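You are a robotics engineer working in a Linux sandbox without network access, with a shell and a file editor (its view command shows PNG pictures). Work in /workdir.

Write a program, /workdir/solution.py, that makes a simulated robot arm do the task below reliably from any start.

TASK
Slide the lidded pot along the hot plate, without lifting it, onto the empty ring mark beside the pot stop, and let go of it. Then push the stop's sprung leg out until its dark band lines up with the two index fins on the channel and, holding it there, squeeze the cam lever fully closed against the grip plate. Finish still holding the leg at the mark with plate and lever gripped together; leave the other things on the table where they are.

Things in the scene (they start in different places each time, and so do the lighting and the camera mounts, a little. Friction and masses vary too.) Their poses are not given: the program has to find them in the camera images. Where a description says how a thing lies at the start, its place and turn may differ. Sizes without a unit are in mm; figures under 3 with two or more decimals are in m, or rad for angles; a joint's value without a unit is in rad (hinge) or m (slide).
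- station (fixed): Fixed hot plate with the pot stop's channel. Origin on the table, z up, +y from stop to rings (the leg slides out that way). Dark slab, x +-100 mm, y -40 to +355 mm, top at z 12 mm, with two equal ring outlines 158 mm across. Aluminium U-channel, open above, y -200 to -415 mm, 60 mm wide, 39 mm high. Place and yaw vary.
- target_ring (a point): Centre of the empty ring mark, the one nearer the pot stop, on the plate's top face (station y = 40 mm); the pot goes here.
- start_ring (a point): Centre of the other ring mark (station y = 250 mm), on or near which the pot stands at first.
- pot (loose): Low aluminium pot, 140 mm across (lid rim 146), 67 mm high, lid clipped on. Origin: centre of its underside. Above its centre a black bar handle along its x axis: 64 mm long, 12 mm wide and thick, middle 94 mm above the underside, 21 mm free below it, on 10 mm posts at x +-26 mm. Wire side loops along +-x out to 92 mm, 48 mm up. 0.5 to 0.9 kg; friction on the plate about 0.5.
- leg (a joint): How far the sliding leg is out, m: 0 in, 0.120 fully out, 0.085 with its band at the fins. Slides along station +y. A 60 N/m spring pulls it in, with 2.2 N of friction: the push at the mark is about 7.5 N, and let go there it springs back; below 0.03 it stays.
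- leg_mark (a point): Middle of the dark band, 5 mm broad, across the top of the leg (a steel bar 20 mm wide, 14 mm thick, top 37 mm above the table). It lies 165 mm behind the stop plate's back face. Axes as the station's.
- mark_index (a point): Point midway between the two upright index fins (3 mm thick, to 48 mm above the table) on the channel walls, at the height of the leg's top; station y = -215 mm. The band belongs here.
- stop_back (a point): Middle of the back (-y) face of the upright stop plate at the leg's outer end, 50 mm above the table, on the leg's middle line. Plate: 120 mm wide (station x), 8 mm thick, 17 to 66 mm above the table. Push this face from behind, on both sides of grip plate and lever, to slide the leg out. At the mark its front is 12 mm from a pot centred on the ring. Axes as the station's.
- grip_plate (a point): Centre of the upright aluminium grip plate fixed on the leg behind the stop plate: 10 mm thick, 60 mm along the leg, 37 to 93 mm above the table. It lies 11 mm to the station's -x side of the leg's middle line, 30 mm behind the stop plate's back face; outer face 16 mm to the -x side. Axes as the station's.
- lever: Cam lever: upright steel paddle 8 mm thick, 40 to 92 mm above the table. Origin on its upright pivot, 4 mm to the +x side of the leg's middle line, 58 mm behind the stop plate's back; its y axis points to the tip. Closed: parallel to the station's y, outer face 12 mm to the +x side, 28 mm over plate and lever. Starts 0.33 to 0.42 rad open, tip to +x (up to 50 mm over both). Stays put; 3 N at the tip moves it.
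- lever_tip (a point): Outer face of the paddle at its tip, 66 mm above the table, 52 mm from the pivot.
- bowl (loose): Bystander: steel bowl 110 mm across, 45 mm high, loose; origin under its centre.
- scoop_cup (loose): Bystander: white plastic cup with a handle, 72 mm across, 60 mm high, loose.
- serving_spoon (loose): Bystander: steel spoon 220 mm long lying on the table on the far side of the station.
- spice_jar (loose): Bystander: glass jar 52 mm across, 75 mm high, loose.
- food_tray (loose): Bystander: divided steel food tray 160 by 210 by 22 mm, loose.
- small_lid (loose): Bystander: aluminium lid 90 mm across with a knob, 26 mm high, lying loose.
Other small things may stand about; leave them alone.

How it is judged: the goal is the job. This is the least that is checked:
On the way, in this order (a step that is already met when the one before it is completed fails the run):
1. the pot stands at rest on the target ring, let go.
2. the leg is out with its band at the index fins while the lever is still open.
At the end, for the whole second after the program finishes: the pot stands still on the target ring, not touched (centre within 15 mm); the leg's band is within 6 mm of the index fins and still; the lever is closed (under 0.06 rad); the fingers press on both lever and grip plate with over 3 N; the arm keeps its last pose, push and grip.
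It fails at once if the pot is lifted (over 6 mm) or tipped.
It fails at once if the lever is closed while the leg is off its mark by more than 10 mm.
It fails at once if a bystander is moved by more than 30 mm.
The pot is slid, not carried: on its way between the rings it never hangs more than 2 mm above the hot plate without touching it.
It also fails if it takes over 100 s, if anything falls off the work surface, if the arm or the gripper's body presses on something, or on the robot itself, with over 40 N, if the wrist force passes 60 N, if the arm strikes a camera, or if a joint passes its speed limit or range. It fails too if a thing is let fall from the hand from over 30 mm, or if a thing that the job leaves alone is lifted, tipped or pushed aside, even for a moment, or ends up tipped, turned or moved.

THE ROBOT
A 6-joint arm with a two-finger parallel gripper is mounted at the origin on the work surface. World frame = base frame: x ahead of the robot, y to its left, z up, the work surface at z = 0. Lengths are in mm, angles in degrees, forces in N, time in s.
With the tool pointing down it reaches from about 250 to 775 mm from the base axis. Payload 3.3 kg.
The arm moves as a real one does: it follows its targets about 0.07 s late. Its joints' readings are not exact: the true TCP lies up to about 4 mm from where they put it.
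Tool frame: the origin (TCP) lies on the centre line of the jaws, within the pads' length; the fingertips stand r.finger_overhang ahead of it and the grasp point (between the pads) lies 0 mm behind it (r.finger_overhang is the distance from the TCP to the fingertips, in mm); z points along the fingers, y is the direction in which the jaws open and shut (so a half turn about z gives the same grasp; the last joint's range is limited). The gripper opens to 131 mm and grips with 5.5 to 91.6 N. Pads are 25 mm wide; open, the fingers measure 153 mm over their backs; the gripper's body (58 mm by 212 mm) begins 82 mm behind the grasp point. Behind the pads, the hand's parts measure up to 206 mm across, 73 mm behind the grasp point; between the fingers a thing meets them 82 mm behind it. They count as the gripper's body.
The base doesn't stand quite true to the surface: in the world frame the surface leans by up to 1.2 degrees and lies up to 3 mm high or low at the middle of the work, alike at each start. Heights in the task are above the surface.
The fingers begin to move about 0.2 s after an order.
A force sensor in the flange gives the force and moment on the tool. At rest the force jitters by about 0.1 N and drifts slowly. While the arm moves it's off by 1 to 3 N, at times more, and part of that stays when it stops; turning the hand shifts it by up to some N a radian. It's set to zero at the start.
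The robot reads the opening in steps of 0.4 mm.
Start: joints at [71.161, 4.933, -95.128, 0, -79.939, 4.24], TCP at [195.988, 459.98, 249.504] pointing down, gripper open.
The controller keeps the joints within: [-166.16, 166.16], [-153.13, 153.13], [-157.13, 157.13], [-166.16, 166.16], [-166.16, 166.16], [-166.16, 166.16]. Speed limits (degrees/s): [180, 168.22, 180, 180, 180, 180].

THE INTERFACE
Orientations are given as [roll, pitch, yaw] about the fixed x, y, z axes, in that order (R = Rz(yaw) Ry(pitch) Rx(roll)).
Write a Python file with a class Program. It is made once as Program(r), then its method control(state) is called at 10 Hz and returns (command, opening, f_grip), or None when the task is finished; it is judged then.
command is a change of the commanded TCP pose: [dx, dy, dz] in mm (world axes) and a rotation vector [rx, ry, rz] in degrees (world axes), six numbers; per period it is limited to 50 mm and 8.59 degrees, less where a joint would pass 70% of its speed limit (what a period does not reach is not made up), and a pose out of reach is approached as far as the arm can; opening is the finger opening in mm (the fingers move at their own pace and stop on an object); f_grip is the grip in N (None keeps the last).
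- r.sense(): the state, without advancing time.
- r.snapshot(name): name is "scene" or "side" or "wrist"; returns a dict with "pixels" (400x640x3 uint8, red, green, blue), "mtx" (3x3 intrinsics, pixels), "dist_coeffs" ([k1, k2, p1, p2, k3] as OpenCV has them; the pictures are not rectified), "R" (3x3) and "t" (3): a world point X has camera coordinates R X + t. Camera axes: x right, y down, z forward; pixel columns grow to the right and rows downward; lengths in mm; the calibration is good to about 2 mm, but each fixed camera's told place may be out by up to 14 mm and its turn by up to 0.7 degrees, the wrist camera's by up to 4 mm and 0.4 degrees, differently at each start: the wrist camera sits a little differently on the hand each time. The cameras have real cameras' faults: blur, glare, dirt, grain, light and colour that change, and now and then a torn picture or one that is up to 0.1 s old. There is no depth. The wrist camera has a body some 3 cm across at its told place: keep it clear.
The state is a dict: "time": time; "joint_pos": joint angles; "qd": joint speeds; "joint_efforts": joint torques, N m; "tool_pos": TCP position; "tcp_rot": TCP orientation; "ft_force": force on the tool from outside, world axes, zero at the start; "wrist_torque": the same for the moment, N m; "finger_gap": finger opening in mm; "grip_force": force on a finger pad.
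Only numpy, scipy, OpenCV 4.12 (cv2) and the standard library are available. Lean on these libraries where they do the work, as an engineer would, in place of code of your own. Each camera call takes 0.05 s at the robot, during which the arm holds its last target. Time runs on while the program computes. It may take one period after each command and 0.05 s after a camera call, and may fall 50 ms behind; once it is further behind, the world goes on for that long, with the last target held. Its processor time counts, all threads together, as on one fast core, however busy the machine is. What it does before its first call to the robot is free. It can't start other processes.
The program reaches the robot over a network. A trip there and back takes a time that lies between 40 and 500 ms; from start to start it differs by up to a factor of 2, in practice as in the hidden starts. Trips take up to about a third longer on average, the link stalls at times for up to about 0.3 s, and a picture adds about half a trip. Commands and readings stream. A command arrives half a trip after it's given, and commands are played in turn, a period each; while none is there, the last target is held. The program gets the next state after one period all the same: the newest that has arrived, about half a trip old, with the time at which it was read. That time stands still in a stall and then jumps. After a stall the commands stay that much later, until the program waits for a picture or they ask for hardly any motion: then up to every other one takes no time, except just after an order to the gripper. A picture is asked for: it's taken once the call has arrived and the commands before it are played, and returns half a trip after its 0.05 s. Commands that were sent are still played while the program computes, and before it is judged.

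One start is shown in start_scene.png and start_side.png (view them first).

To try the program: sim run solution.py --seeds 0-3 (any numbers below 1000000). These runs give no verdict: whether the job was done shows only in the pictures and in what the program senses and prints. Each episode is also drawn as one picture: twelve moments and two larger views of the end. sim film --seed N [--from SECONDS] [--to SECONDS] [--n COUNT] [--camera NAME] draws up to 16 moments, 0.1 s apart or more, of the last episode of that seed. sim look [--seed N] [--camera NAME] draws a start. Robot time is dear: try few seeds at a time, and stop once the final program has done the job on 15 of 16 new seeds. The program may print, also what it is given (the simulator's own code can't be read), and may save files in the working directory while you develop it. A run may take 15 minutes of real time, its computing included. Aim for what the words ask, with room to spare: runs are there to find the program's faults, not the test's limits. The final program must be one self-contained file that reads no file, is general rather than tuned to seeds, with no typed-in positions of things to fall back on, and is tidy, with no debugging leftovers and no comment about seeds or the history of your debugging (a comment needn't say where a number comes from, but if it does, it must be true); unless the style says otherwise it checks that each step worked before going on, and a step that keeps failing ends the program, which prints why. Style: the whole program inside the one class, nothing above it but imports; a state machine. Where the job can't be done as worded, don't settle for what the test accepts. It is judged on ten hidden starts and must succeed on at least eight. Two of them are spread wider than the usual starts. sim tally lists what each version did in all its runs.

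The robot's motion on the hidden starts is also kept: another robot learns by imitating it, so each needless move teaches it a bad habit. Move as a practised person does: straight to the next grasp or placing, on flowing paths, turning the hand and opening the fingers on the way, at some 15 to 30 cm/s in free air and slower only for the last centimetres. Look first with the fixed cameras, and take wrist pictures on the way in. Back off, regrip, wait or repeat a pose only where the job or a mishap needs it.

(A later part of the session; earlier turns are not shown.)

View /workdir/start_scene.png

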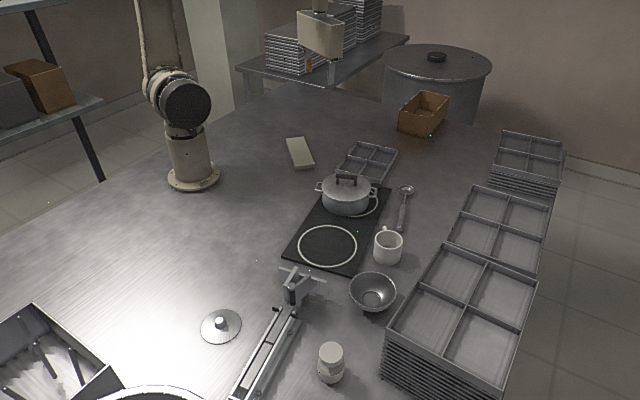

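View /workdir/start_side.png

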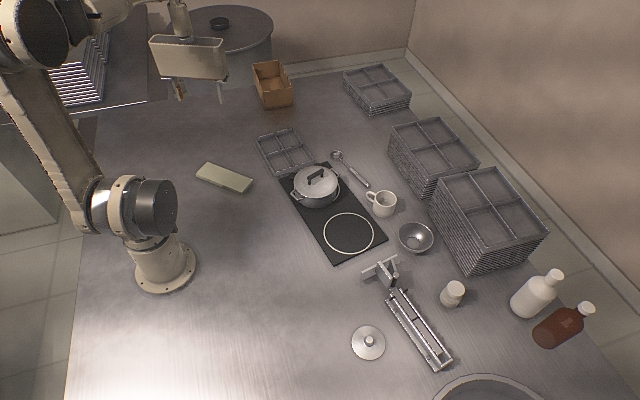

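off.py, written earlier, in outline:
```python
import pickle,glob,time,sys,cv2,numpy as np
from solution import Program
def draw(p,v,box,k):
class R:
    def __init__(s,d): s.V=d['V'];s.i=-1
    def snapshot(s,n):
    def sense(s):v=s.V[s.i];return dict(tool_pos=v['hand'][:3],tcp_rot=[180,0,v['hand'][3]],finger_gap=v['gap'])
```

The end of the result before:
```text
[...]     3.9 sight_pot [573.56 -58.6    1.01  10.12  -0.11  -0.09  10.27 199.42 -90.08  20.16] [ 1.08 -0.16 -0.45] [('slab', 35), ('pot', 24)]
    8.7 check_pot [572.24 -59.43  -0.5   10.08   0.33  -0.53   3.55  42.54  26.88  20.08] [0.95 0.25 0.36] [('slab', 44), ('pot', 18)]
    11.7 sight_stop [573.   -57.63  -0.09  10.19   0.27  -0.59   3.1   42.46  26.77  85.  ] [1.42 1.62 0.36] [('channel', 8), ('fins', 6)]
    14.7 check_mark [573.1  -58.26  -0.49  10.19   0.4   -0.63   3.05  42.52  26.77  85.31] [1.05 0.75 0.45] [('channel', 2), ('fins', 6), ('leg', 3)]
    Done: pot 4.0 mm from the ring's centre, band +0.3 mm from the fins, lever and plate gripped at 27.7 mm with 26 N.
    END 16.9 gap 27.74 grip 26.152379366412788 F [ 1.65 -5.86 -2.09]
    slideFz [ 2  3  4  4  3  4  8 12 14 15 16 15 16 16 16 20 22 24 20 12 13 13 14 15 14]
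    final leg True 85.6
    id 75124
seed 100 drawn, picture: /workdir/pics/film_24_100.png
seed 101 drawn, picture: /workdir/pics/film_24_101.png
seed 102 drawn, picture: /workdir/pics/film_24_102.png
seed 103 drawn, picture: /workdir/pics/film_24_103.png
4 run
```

```bash
cd /workdir; cp dev.py fault.py; cat >> fault.py <<'E'
Dev=Program
class Program(Dev):
    PUSH_LAG=-6; CLAMP_X=4.0
    @property
    def DRAG_LAG(s): return 3.0 if s.failures["the pot is off the ring"] else -7.0
    def grasp_pose(s):
        g=super().grasp_pose()
        if s.state==s.reach_handle and not s.failures["the fingers do not close on the handle"]: g[2]+=25
        return g
E
sim run fault.py --seeds 5
cat > cap2.py <<'E'
from off import *
import copy
for f in sorted(glob.glob('data/r*.pkl')):
    d=pickle.load(open(f,'rb'));r=R(d);p=Program(r);p.survey();x=p.x.copy();V=p.views;o=[]
    for dy,sh in((0,(0,0)),(15,(0,0)),(-15,(0,0)),(0,(15,15)),(0,(-15,-15)),(0,(15,-15)),(0,(-15,15))):
        r.i=1;p.x=x.copy();p.views=V;p.x[8]+=dy;p.x[:2]+=sh
        for v in V:p.x[p.MOUNTS[v['name']]][:3]-=v['R']@np.r_[sh,0]
        ok=p.look(28,{"slab":12,"pot":9});q=np.r_[p.to_world([0,0,0],'pot')[:2],p.x[8]]
        if not o:q0=q
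        o.append('%d %.1fmm %.0fdeg'%(ok,np.hypot(*(q-q0)[:2]),(q-q0)[2]))
    print(f,'%.0f'%(x[8]-q0[2]),o[1:])
E
OMP_NUM_THREADS=1 python3 cap2.py
```

```text
seed 5: ran (29.28 s, 0.88 s of it while the program computed)
  peaks (forces smoothed over 0.04 s; joint_speed as a share of its limit): {'wrist_N': 37.42, 'joint_speed': 0.29}
  printed:
    0.0 survey [574.81 -10.84   0.8   -5.96  -0.18  -0.05 -16.54 235.56 -23.26   2.52] [0. 0. 0.] [('slab', 70), ('channel', 16), ('fins', 6), ('pot', 41), ('leg', 3)]
    4.0 sight_pot [582.28  -4.09  -0.36  -6.33  -0.15  -0.27 -15.79 236.86 -27.05   2.32] [-0.7  -0.17  0.51] [('slab', 73), ('pot', 26)]
    RETRY the fingers do not close on the handle
    9.8 sight_pot [582.1   -4.43  -0.31  -6.31  -0.18  -0.11 -15.47 236.72 -26.84   2.72] [-0.63  0.15  0.8 ] [('slab', 76), ('pot', 28)]
    15.5 check_pot [584.09  -6.01  -0.26  -6.12  -0.27  -0.12  -2.96  48.1  -26.15   2.8 ] [-1.03 -0.17  0.71] [('slab', 34), ('pot', 15)]
    18.1 sight_stop [581.69  -4.77  -0.2   -6.23  -0.23  -0.08  -2.86  48.32 -25.91  85.  ] [-0.87 -0.85  0.34] [('channel', 13), ('fins', 6)]
    RETRY the band does not line up with the fins
    21.3 check_mark [582.26  -3.93  -0.19  -6.24  -0.23  -0.16  -2.8   48.27 -25.89  85.  ] [-0.07 -0.83  0.51] [('channel', 1), ('fins', 5)]
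    23.0 check_mark [582.14  -4.    -0.17  -6.24  -0.24  -0.17  -2.77  48.29 -25.88  84.77] [-0.12 -0.9   0.48] [('channel', 1), ('fins', 6), ('leg', 3)]
    RETRY lever and grip plate are not gripped together
    Done: pot 8.7 mm from the ring's centre, band -0.2 mm from the fins, lever and plate gripped at 28.1 mm with 27 N.
    END 26.9 gap 28.104999999999997 grip 26.60540514771128 F [-7.66 -5.12  2.94]
    slideFz [ 9  5  4  4  4  4  6 11 21 22 21 22 21 22 22 21 23 23 23 24 24 24 25 24 25 25 24]
    final leg True 84.6
    id 27062
seed 5 drawn, picture: /workdir/pics/film_25_5.png
1 run
data/r10258.pkl -0 ['1 0.0mm 0deg', '1 0.2mm 0deg', '1 0.0mm 0deg', '1 0.1mm 0deg', '1 0.0mm 0deg', '1 0.1mm 0deg']
data/r10375.pkl -3 ['1 0.2mm -0deg', '1 0.1mm -0deg', '1 0.1mm -0deg', '1 0.2mm 0deg', '1 0.2mm -0deg', '1 0.0mm 0deg']
data/r25842.pkl 1 ['1 0.1mm -0deg', '1 0.1mm -0deg', '1 0.1mm -0deg', '1 0.0mm -0deg', '1 0.1mm -0deg', '1 0.1mm -0deg']
data/r27062.pkl 4 ['1 0.2mm 0deg', '1 0.1mm -0deg', '1 0.1mm 0deg', '1 0.1mm -0deg', '1 0.1mm -0deg', '1 0.1mm 0deg']
data/r34285.pkl -2 ['1 0.3mm 1deg', '1 0.2mm 0deg', '1 0.1mm 0deg', '1 0.3mm -0deg', '1 0.4mm 0deg', '1 0.1mm 0deg']
data/r36621.pkl -4 ['1 0.0mm -0deg', '1 0.1mm 0deg', '1 0.1mm -0deg', '1 0.1mm -0deg', '1 0.0mm -0deg', '1 0.1mm -0deg']
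data/r65999.pkl 1 ['1 0.0mm 0deg', '1 0.1mm -0deg', '1 0.1mm 0deg', '1 0.0mm 0deg', '1 0.1mm -0deg', '1 0.0mm 0deg']
data/r73391.pkl 1 ['1 0.2mm 0deg', '1 0.3mm 0deg', '1 0.1mm 0deg', '1 0.4mm 0deg', '1 0.1mm 0deg', '1 0.1mm 0deg']
data/r75124.pkl -1 ['1 0.1mm -0deg', '1 0.1mm -0deg', '1 0.1mm -0deg', '1 0.3mm -0deg', '1 0.1mm -0deg', '1 0.2mm -0deg']
data/r75222.pkl -0 ['1 0.1mm -1deg', '1 0.1mm -1deg', '1 0.1mm -1deg', '1 0.0mm -1deg', '1 0.1mm -0deg', '1 0.1mm -1deg']
data/r80474.pkl 0 ['1 0.1mm -0deg', '1 0.3mm -0deg', '1 0.2mm -0deg', '1 0.1mm -0deg', '1 0.4mm -0deg', '1 0.5mm -0deg']
data/r81146.pkl -9 ['1 0.1mm -0deg', '1 0.3mm -1deg', '1 0.2mm 0deg', '1 0.0mm -0deg', '1 0.1mm -0deg', '1 0.1mm -0deg']
data/r94109.pkl 0 ['1 0.1mm -0deg', '1 0.0mm 0deg', '1 0.0mm 0deg', '1 0.1mm -0deg', '1 0.1mm -0deg', '1 0.1mm -0deg']
```

```bash
cd /workdir; cp dev.py fault.py; cat >> fault.py <<'E'
Dev=Program
class Program(Dev):
    @property
    def DRAG_LAG(s): return 3.0 if s.failures["the pot is off the ring"] else -12.0
E
sim run fault.py --seeds 5 | grep -E "seed|RETRY|Done|Stopped|peaks|slideFz|check_pot"; sim run solution.py --seeds 104-109
```

```text
seed 5: ran (24.17 s, 1.06 s of it while the program computed)
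  peaks (forces smoothed over 0.04 s; joint_speed as a share of its limit): {'wrist_N': 23.04, 'joint_speed': 0.29}
    RETRY the pot is off the ring
    9.4 check_pot [583.54  -5.62  -0.34  -6.2   -0.17  -0.05  -3.63  55.77 -28.17   2.76] [-0.97 -0.14  0.75] [('slab', 34), ('pot', 18)]
    13.2 check_pot [583.51  -6.37  -0.21  -6.14  -0.14  -0.06  -3.8   34.73 -25.3    2.78] [-1.09 -0.31  0.65] [('slab', 31), ('pot', 15)]
    Done: pot 6.3 mm from the ring's centre, band -1.5 mm from the fins, lever and plate gripped at 27.7 mm with 27 N.
    slideFz [ 5  4  5  4  4  6  6 14 18 19 18 18 18 19 19 19 19 20 20 21 20 22 22 22 22 23 23  7  2  2  2  2  2  1  2  2  3  5  6  6]
seed 5 drawn, picture: /workdir/pics/film_26_5.png
seed 104: ran (19.55 s, 0.65 s of it while the program computed)
  peaks (forces smoothed over 0.04 s; joint_speed as a share of its limit): {'wrist_N': 21.24, 'joint_speed': 0.34}
  printed:
    Done: pot 5.8 mm from the ring's centre, band +1.1 mm from the fins, lever and plate gripped at 27.7 mm with 26 N.
seed 105: ran (20.2 s, 0.56 s of it while the program computed)
  peaks (forces smoothed over 0.04 s; joint_speed as a share of its limit): {'wrist_N': 26.01, 'joint_speed': 0.35}
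  printed:
    Done: pot 5.4 mm from the ring's centre, band -1.0 mm from the fins, lever and plate gripped at 27.7 mm with 27 N.
seed 106: ran (18.0 s, 0.54 s of it while the program computed)
  peaks (forces smoothed over 0.04 s; joint_speed as a share of its limit): {'wrist_N': 13.39, 'joint_speed': 0.31}
  printed:
    Done: pot 2.6 mm from the ring's centre, band +0.9 mm from the fins, lever and plate gripped at 27.7 mm with 25 N.
seed 107: ran (18.21 s, 0.58 s of it while the program computed)
  peaks (forces smoothed over 0.04 s; joint_speed as a share of its limit): {'wrist_N': 17.4, 'joint_speed': 0.34}
  printed:
    Done: pot 1.2 mm from the ring's centre, band +0.3 mm from the fins, lever and plate gripped at 27.7 mm with 26 N.
seed 108: ran (17.82 s, 0.6 s of it while the program computed)
  peaks (forces smoothed over 0.04 s; joint_speed as a share of its limit): {'wrist_N': 17.68, 'joint_speed': 0.32}
  printed:
    Done: pot 4.2 mm from the ring's centre, band +1.4 mm from the fins, lever and plate gripped at 27.7 mm with 26 N.
seed 109: ran (19.16 s, 0.61 s of it while the program computed)
  peaks (forces smoothed over 0.04 s; joint_speed as a share of its limit): {'wrist_N': 16.9, 'joint_speed': 0.31}
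  printed:
    Done: pot 4.2 mm from the ring's centre, band -1.0 mm from the fins, lever and plate gripped at 27.7 mm with 26 N.
seed 104 drawn, picture: /workdir/pics/film_32_104.png
seed 105 drawn, picture: /workdir/pics/film_32_105.png
seed 106 drawn, picture: /workdir/pics/film_32_106.png
seed 107 drawn, picture: /workdir/pics/film_32_107.png
seed 108 drawn, picture: /workdir/pics/film_32_108.png
seed 109 drawn, picture: /workdir/pics/film_32_109.png
6 run
```

```bash
cd /workdir; sim run solution.py --seeds 110-115; sim tally; head -c $(stat -c %s solution.py) dev.py | cmp - solution.py && echo same; python3 - <<'E'
import cv2,glob,numpy as np
I=[cv2.imread(glob.glob('pics/film_*_%d.png'%s)[-1]) for s in range(100,116)]
W=[i[675:975,130:530] for i in I]
cv2.imwrite('pics/a.png',np.vstack([np.hstack(W[k:k+4]) for k in range(0,16,4)]))
W=[cv2.resize(np.hstack([i[50:225,95:215],i[500:675,995:1115]]),None,fx=2,fy=2,interpolation=cv2.INTER_CUBIC) for i in I]
cv2.imwrite('pics/b.png',np.vstack([np.hstack(W[k:k+4]) for k in range(0,16,4)]))
E
```

View /workdir/pics/a.png

View /workdir/pics/b.png

```text
seed 110: ran (19.48 s, 0.54 s of it while the program computed)
  peaks (forces smoothed over 0.04 s; joint_speed as a share of its limit): {'wrist_N': 19.15, 'joint_speed': 0.33}
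  printed:
    Done: pot 2.4 mm from the ring's centre, band +0.5 mm from the fins, lever and plate gripped at 27.7 mm with 26 N.
seed 111: ran (20.61 s, 0.49 s of it while the program computed)
  peaks (forces smoothed over 0.04 s; joint_speed as a share of its limit): {'wrist_N': 24.83, 'joint_speed': 0.35}
  printed:
    Done: pot 3.7 mm from the ring's centre, band -0.7 mm from the fins, lever and plate gripped at 27.7 mm with 26 N.
seed 112: ran (19.28 s, 0.6 s of it while the program computed)
  peaks (forces smoothed over 0.04 s; joint_speed as a share of its limit): {'wrist_N': 23.08, 'joint_speed': 0.34}
  printed:
    Done: pot 5.2 mm from the ring's centre, band -0.2 mm from the fins, lever and plate gripped at 27.7 mm with 26 N.
seed 113: ran (18.62 s, 0.62 s of it while the program computed)
  peaks (forces smoothed over 0.04 s; joint_speed as a share of its limit): {'wrist_N': 23.16, 'joint_speed': 0.32}
  printed:
    Done: pot 2.0 mm from the ring's centre, band -0.5 mm from the fins, lever and plate gripped at 27.7 mm with 25 N.
seed 114: ran (19.07 s, 0.57 s of it while the program computed)
  peaks (forces smoothed over 0.04 s; joint_speed as a share of its limit): {'wrist_N': 25.86, 'joint_speed': 0.34}
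  printed:
    Done: pot 4.8 mm from the ring's centre, band +1.8 mm from the fins, lever and plate gripped at 27.7 mm with 25 N.
seed 115: ran (18.1 s, 0.45 s of it while the program computed)
  peaks (forces smoothed over 0.04 s; joint_speed as a share of its limit): {'wrist_N': 23.51, 'joint_speed': 0.34}
  printed:
    Done: pot 0.8 mm from the ring's centre, band +0.9 mm from the fins, lever and plate gripped at 27.7 mm with 27 N.
seed 110 drawn, picture: /workdir/pics/film_38_110.png
seed 111 drawn, picture: /workdir/pics/film_38_111.png
seed 112 drawn, picture: /workdir/pics/film_38_112.png
seed 113 drawn, picture: /workdir/pics/film_38_113.png
seed 114 drawn, picture: /workdir/pics/film_38_114.png
seed 115 drawn, picture: /workdir/pics/film_38_115.png
6 run
version 1, cap.py: 6 runs, on seeds 0-5; peak wrist force 0 N, highest fall 0 mm, largest shift of a thing to be left alone 0 mm
version 2, probe.py: 3 runs, on seeds 0-2; peak wrist force 4 N, highest fall 0 mm, largest shift of a thing to be left alone 0 mm
version 3, dev.py: 1 runs, on seeds 1; peak wrist force 0 N, highest fall 0 mm, largest shift of a thing to be left alone 0 mm
version 4, dev.py: 1 runs, on seeds 1; peak wrist force 26 N, highest fall 0 mm, largest shift of a thing to be left alone 0 mm
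version 5, dev.py: 3 runs, on seeds 0-2; peak wrist force 27 N, highest fall 0 mm, largest shift of a thing to be left alone 0 mm
version 6, dev.py: 6 runs, on seeds 3-8; peak wrist force 25 N, highest fall 0 mm, largest shift of a thing to be left alone 0 mm
version 7, dev.py: 4 runs, on seeds 100-103; peak wrist force 23 N, highest fall 0 mm, largest shift of a thing to be left alone 0 mm
version 8, fault.py: 1 runs, on seeds 5; peak wrist force 37 N, highest fall 0 mm, largest shift of a thing to be left alone 0 mm
version 9, fault.py: 1 runs, on seeds 5; peak wrist force 23 N, highest fall 0 mm, largest shift of a thing to be left alone 0 mm
version 10, solution.py as it stands: 12 runs, on seeds 104-115; peak wrist force 26 N, highest fall 0 mm, largest shift of a thing to be left alone 0 mm
same
```

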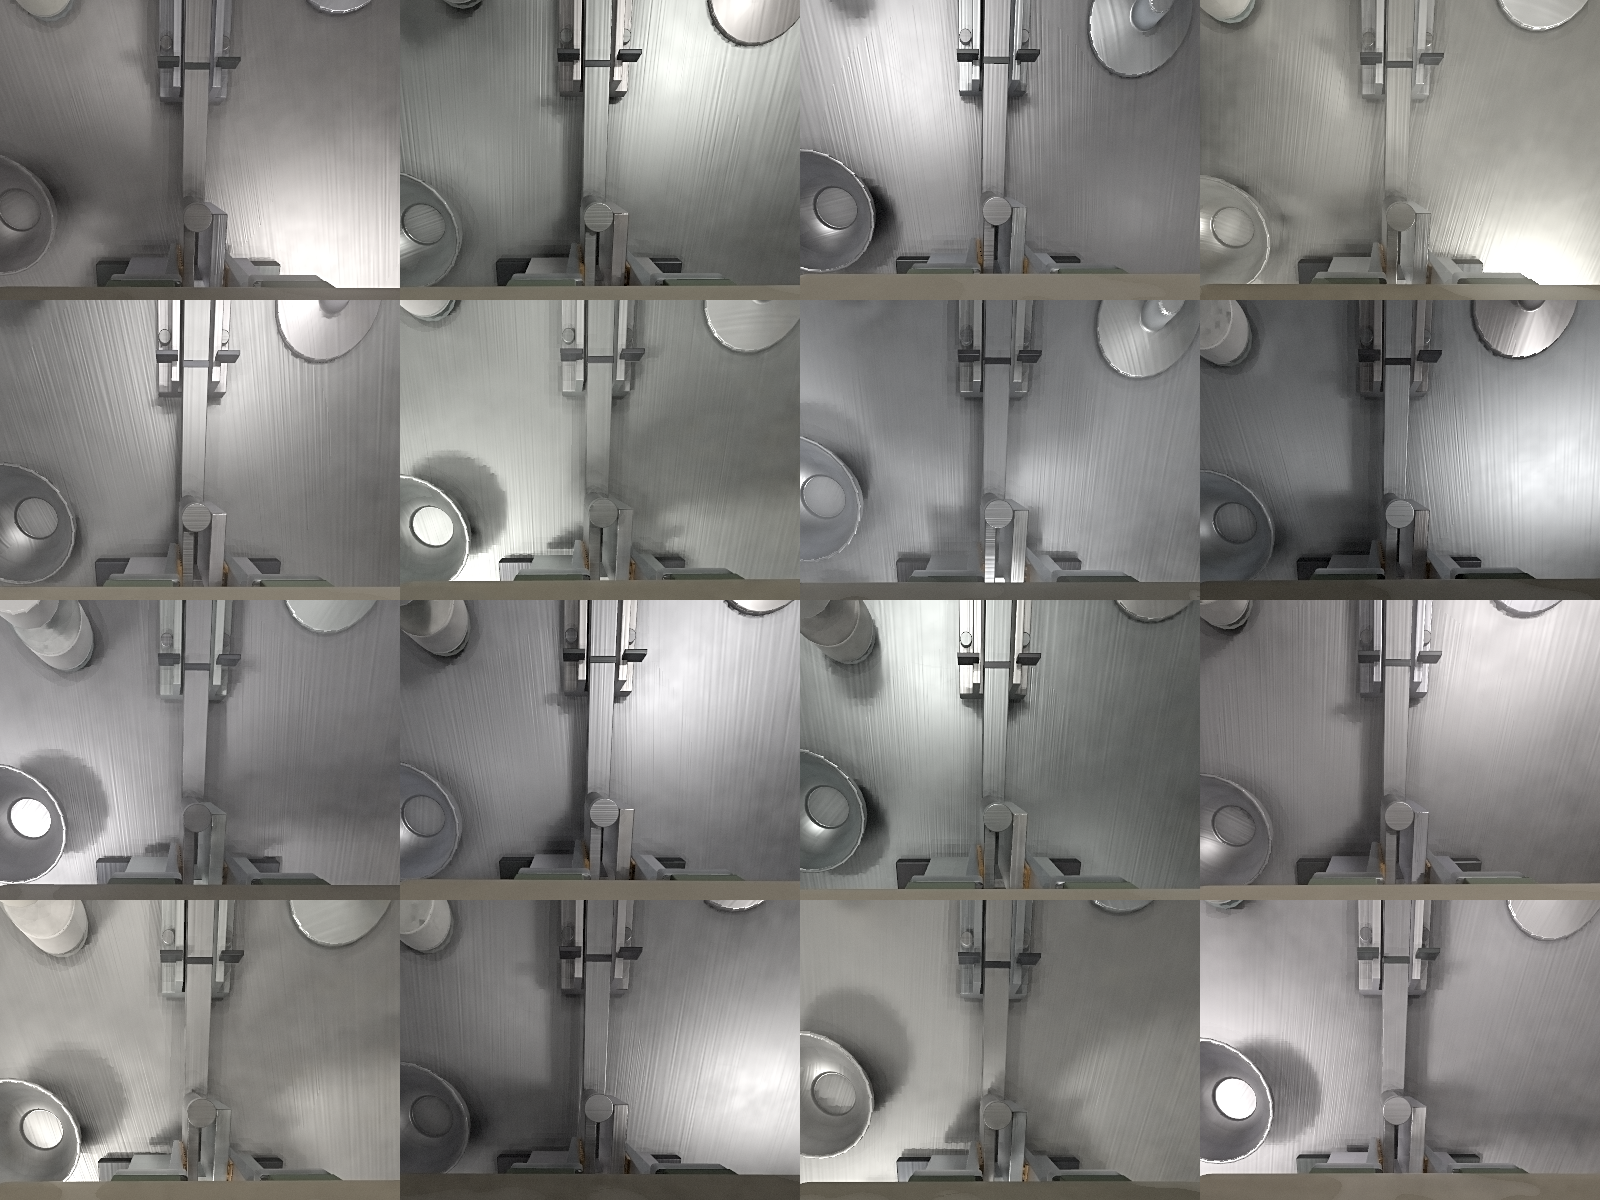

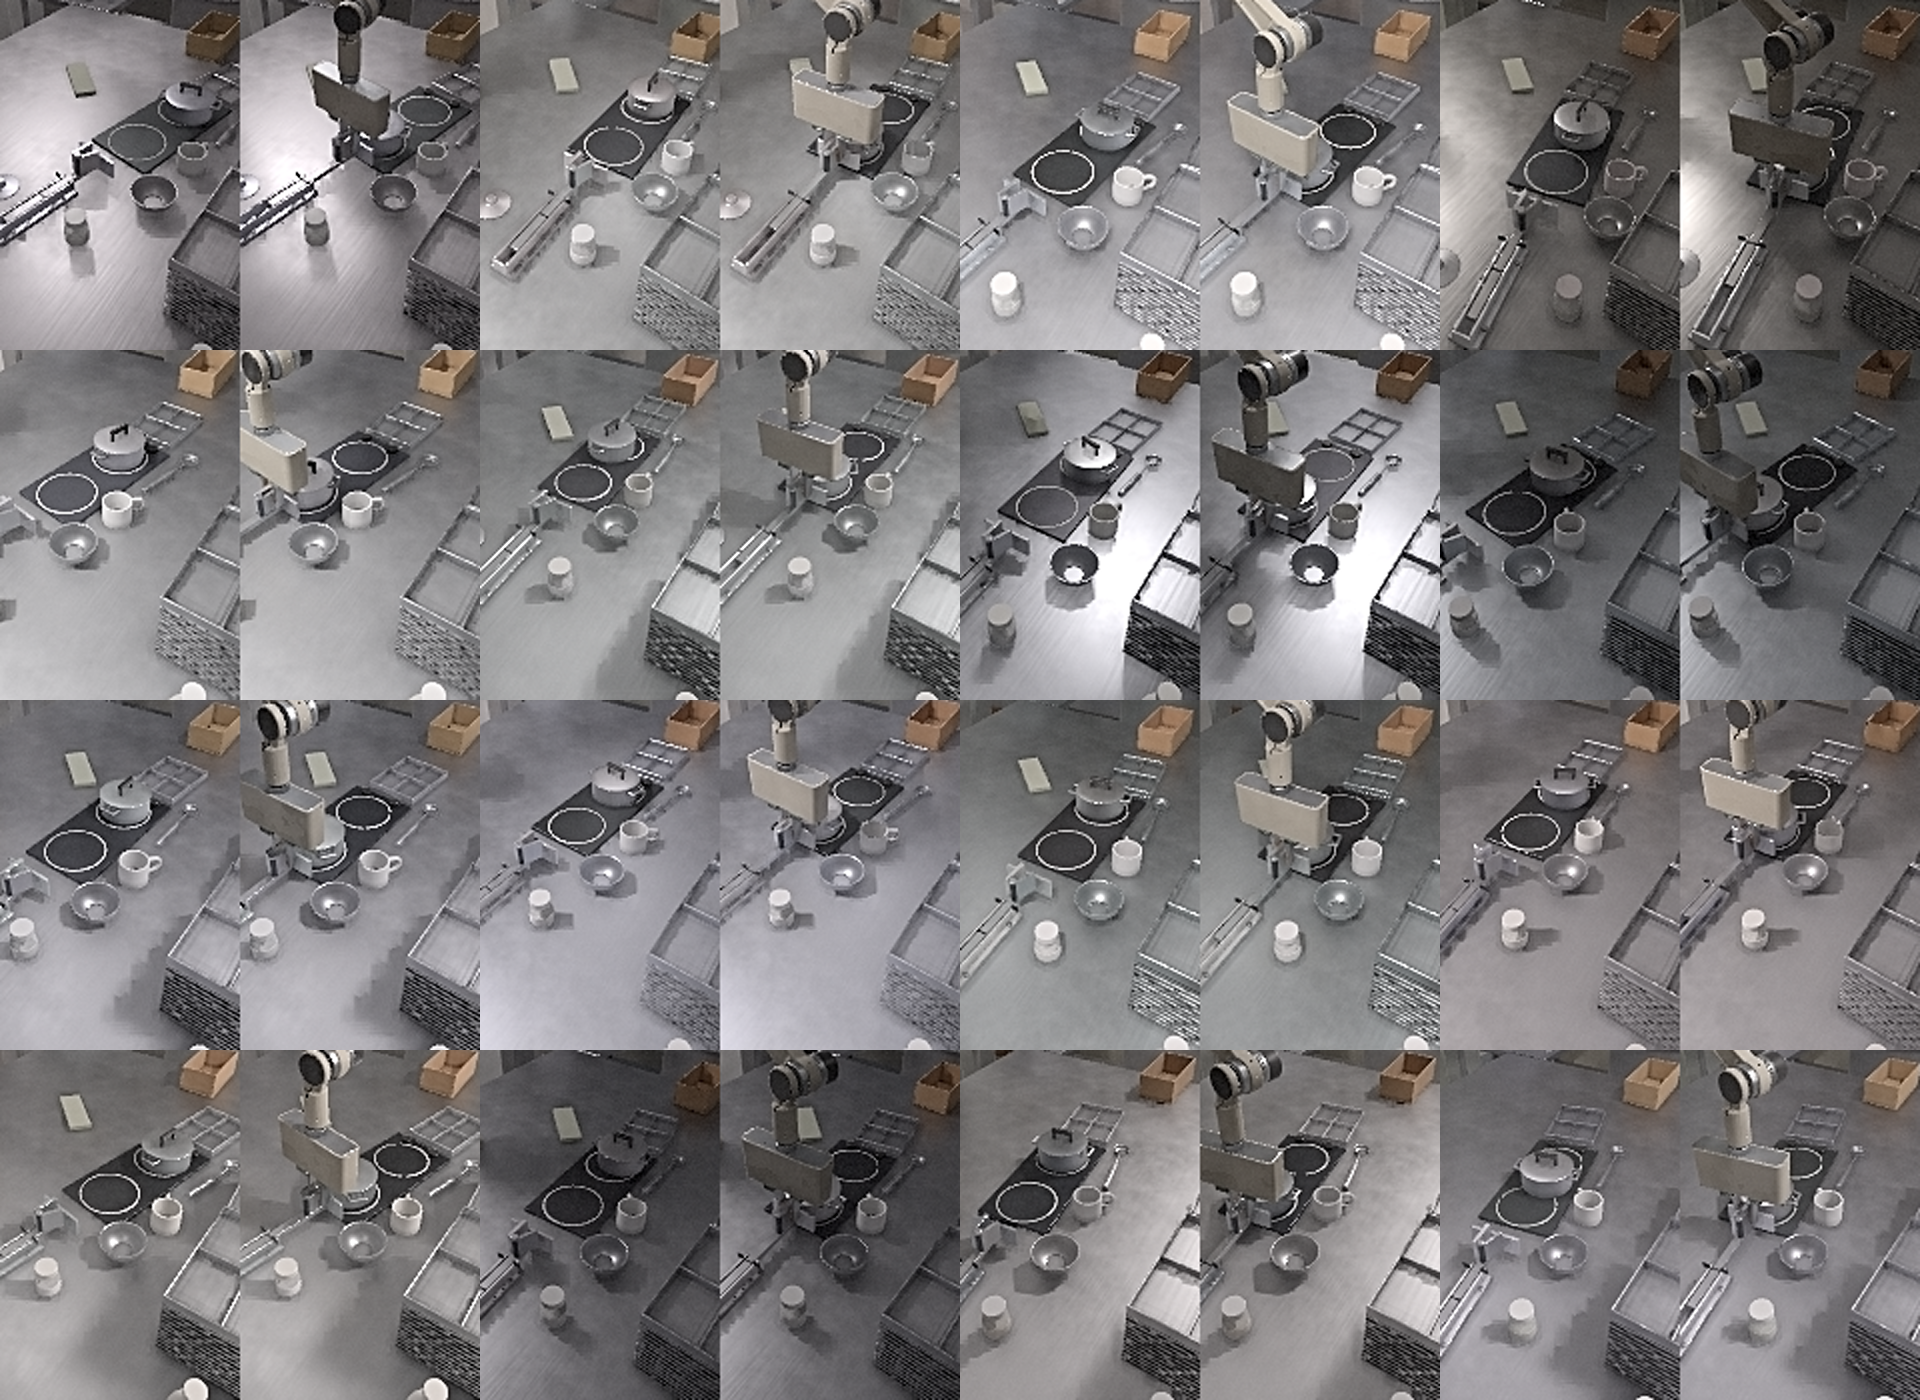

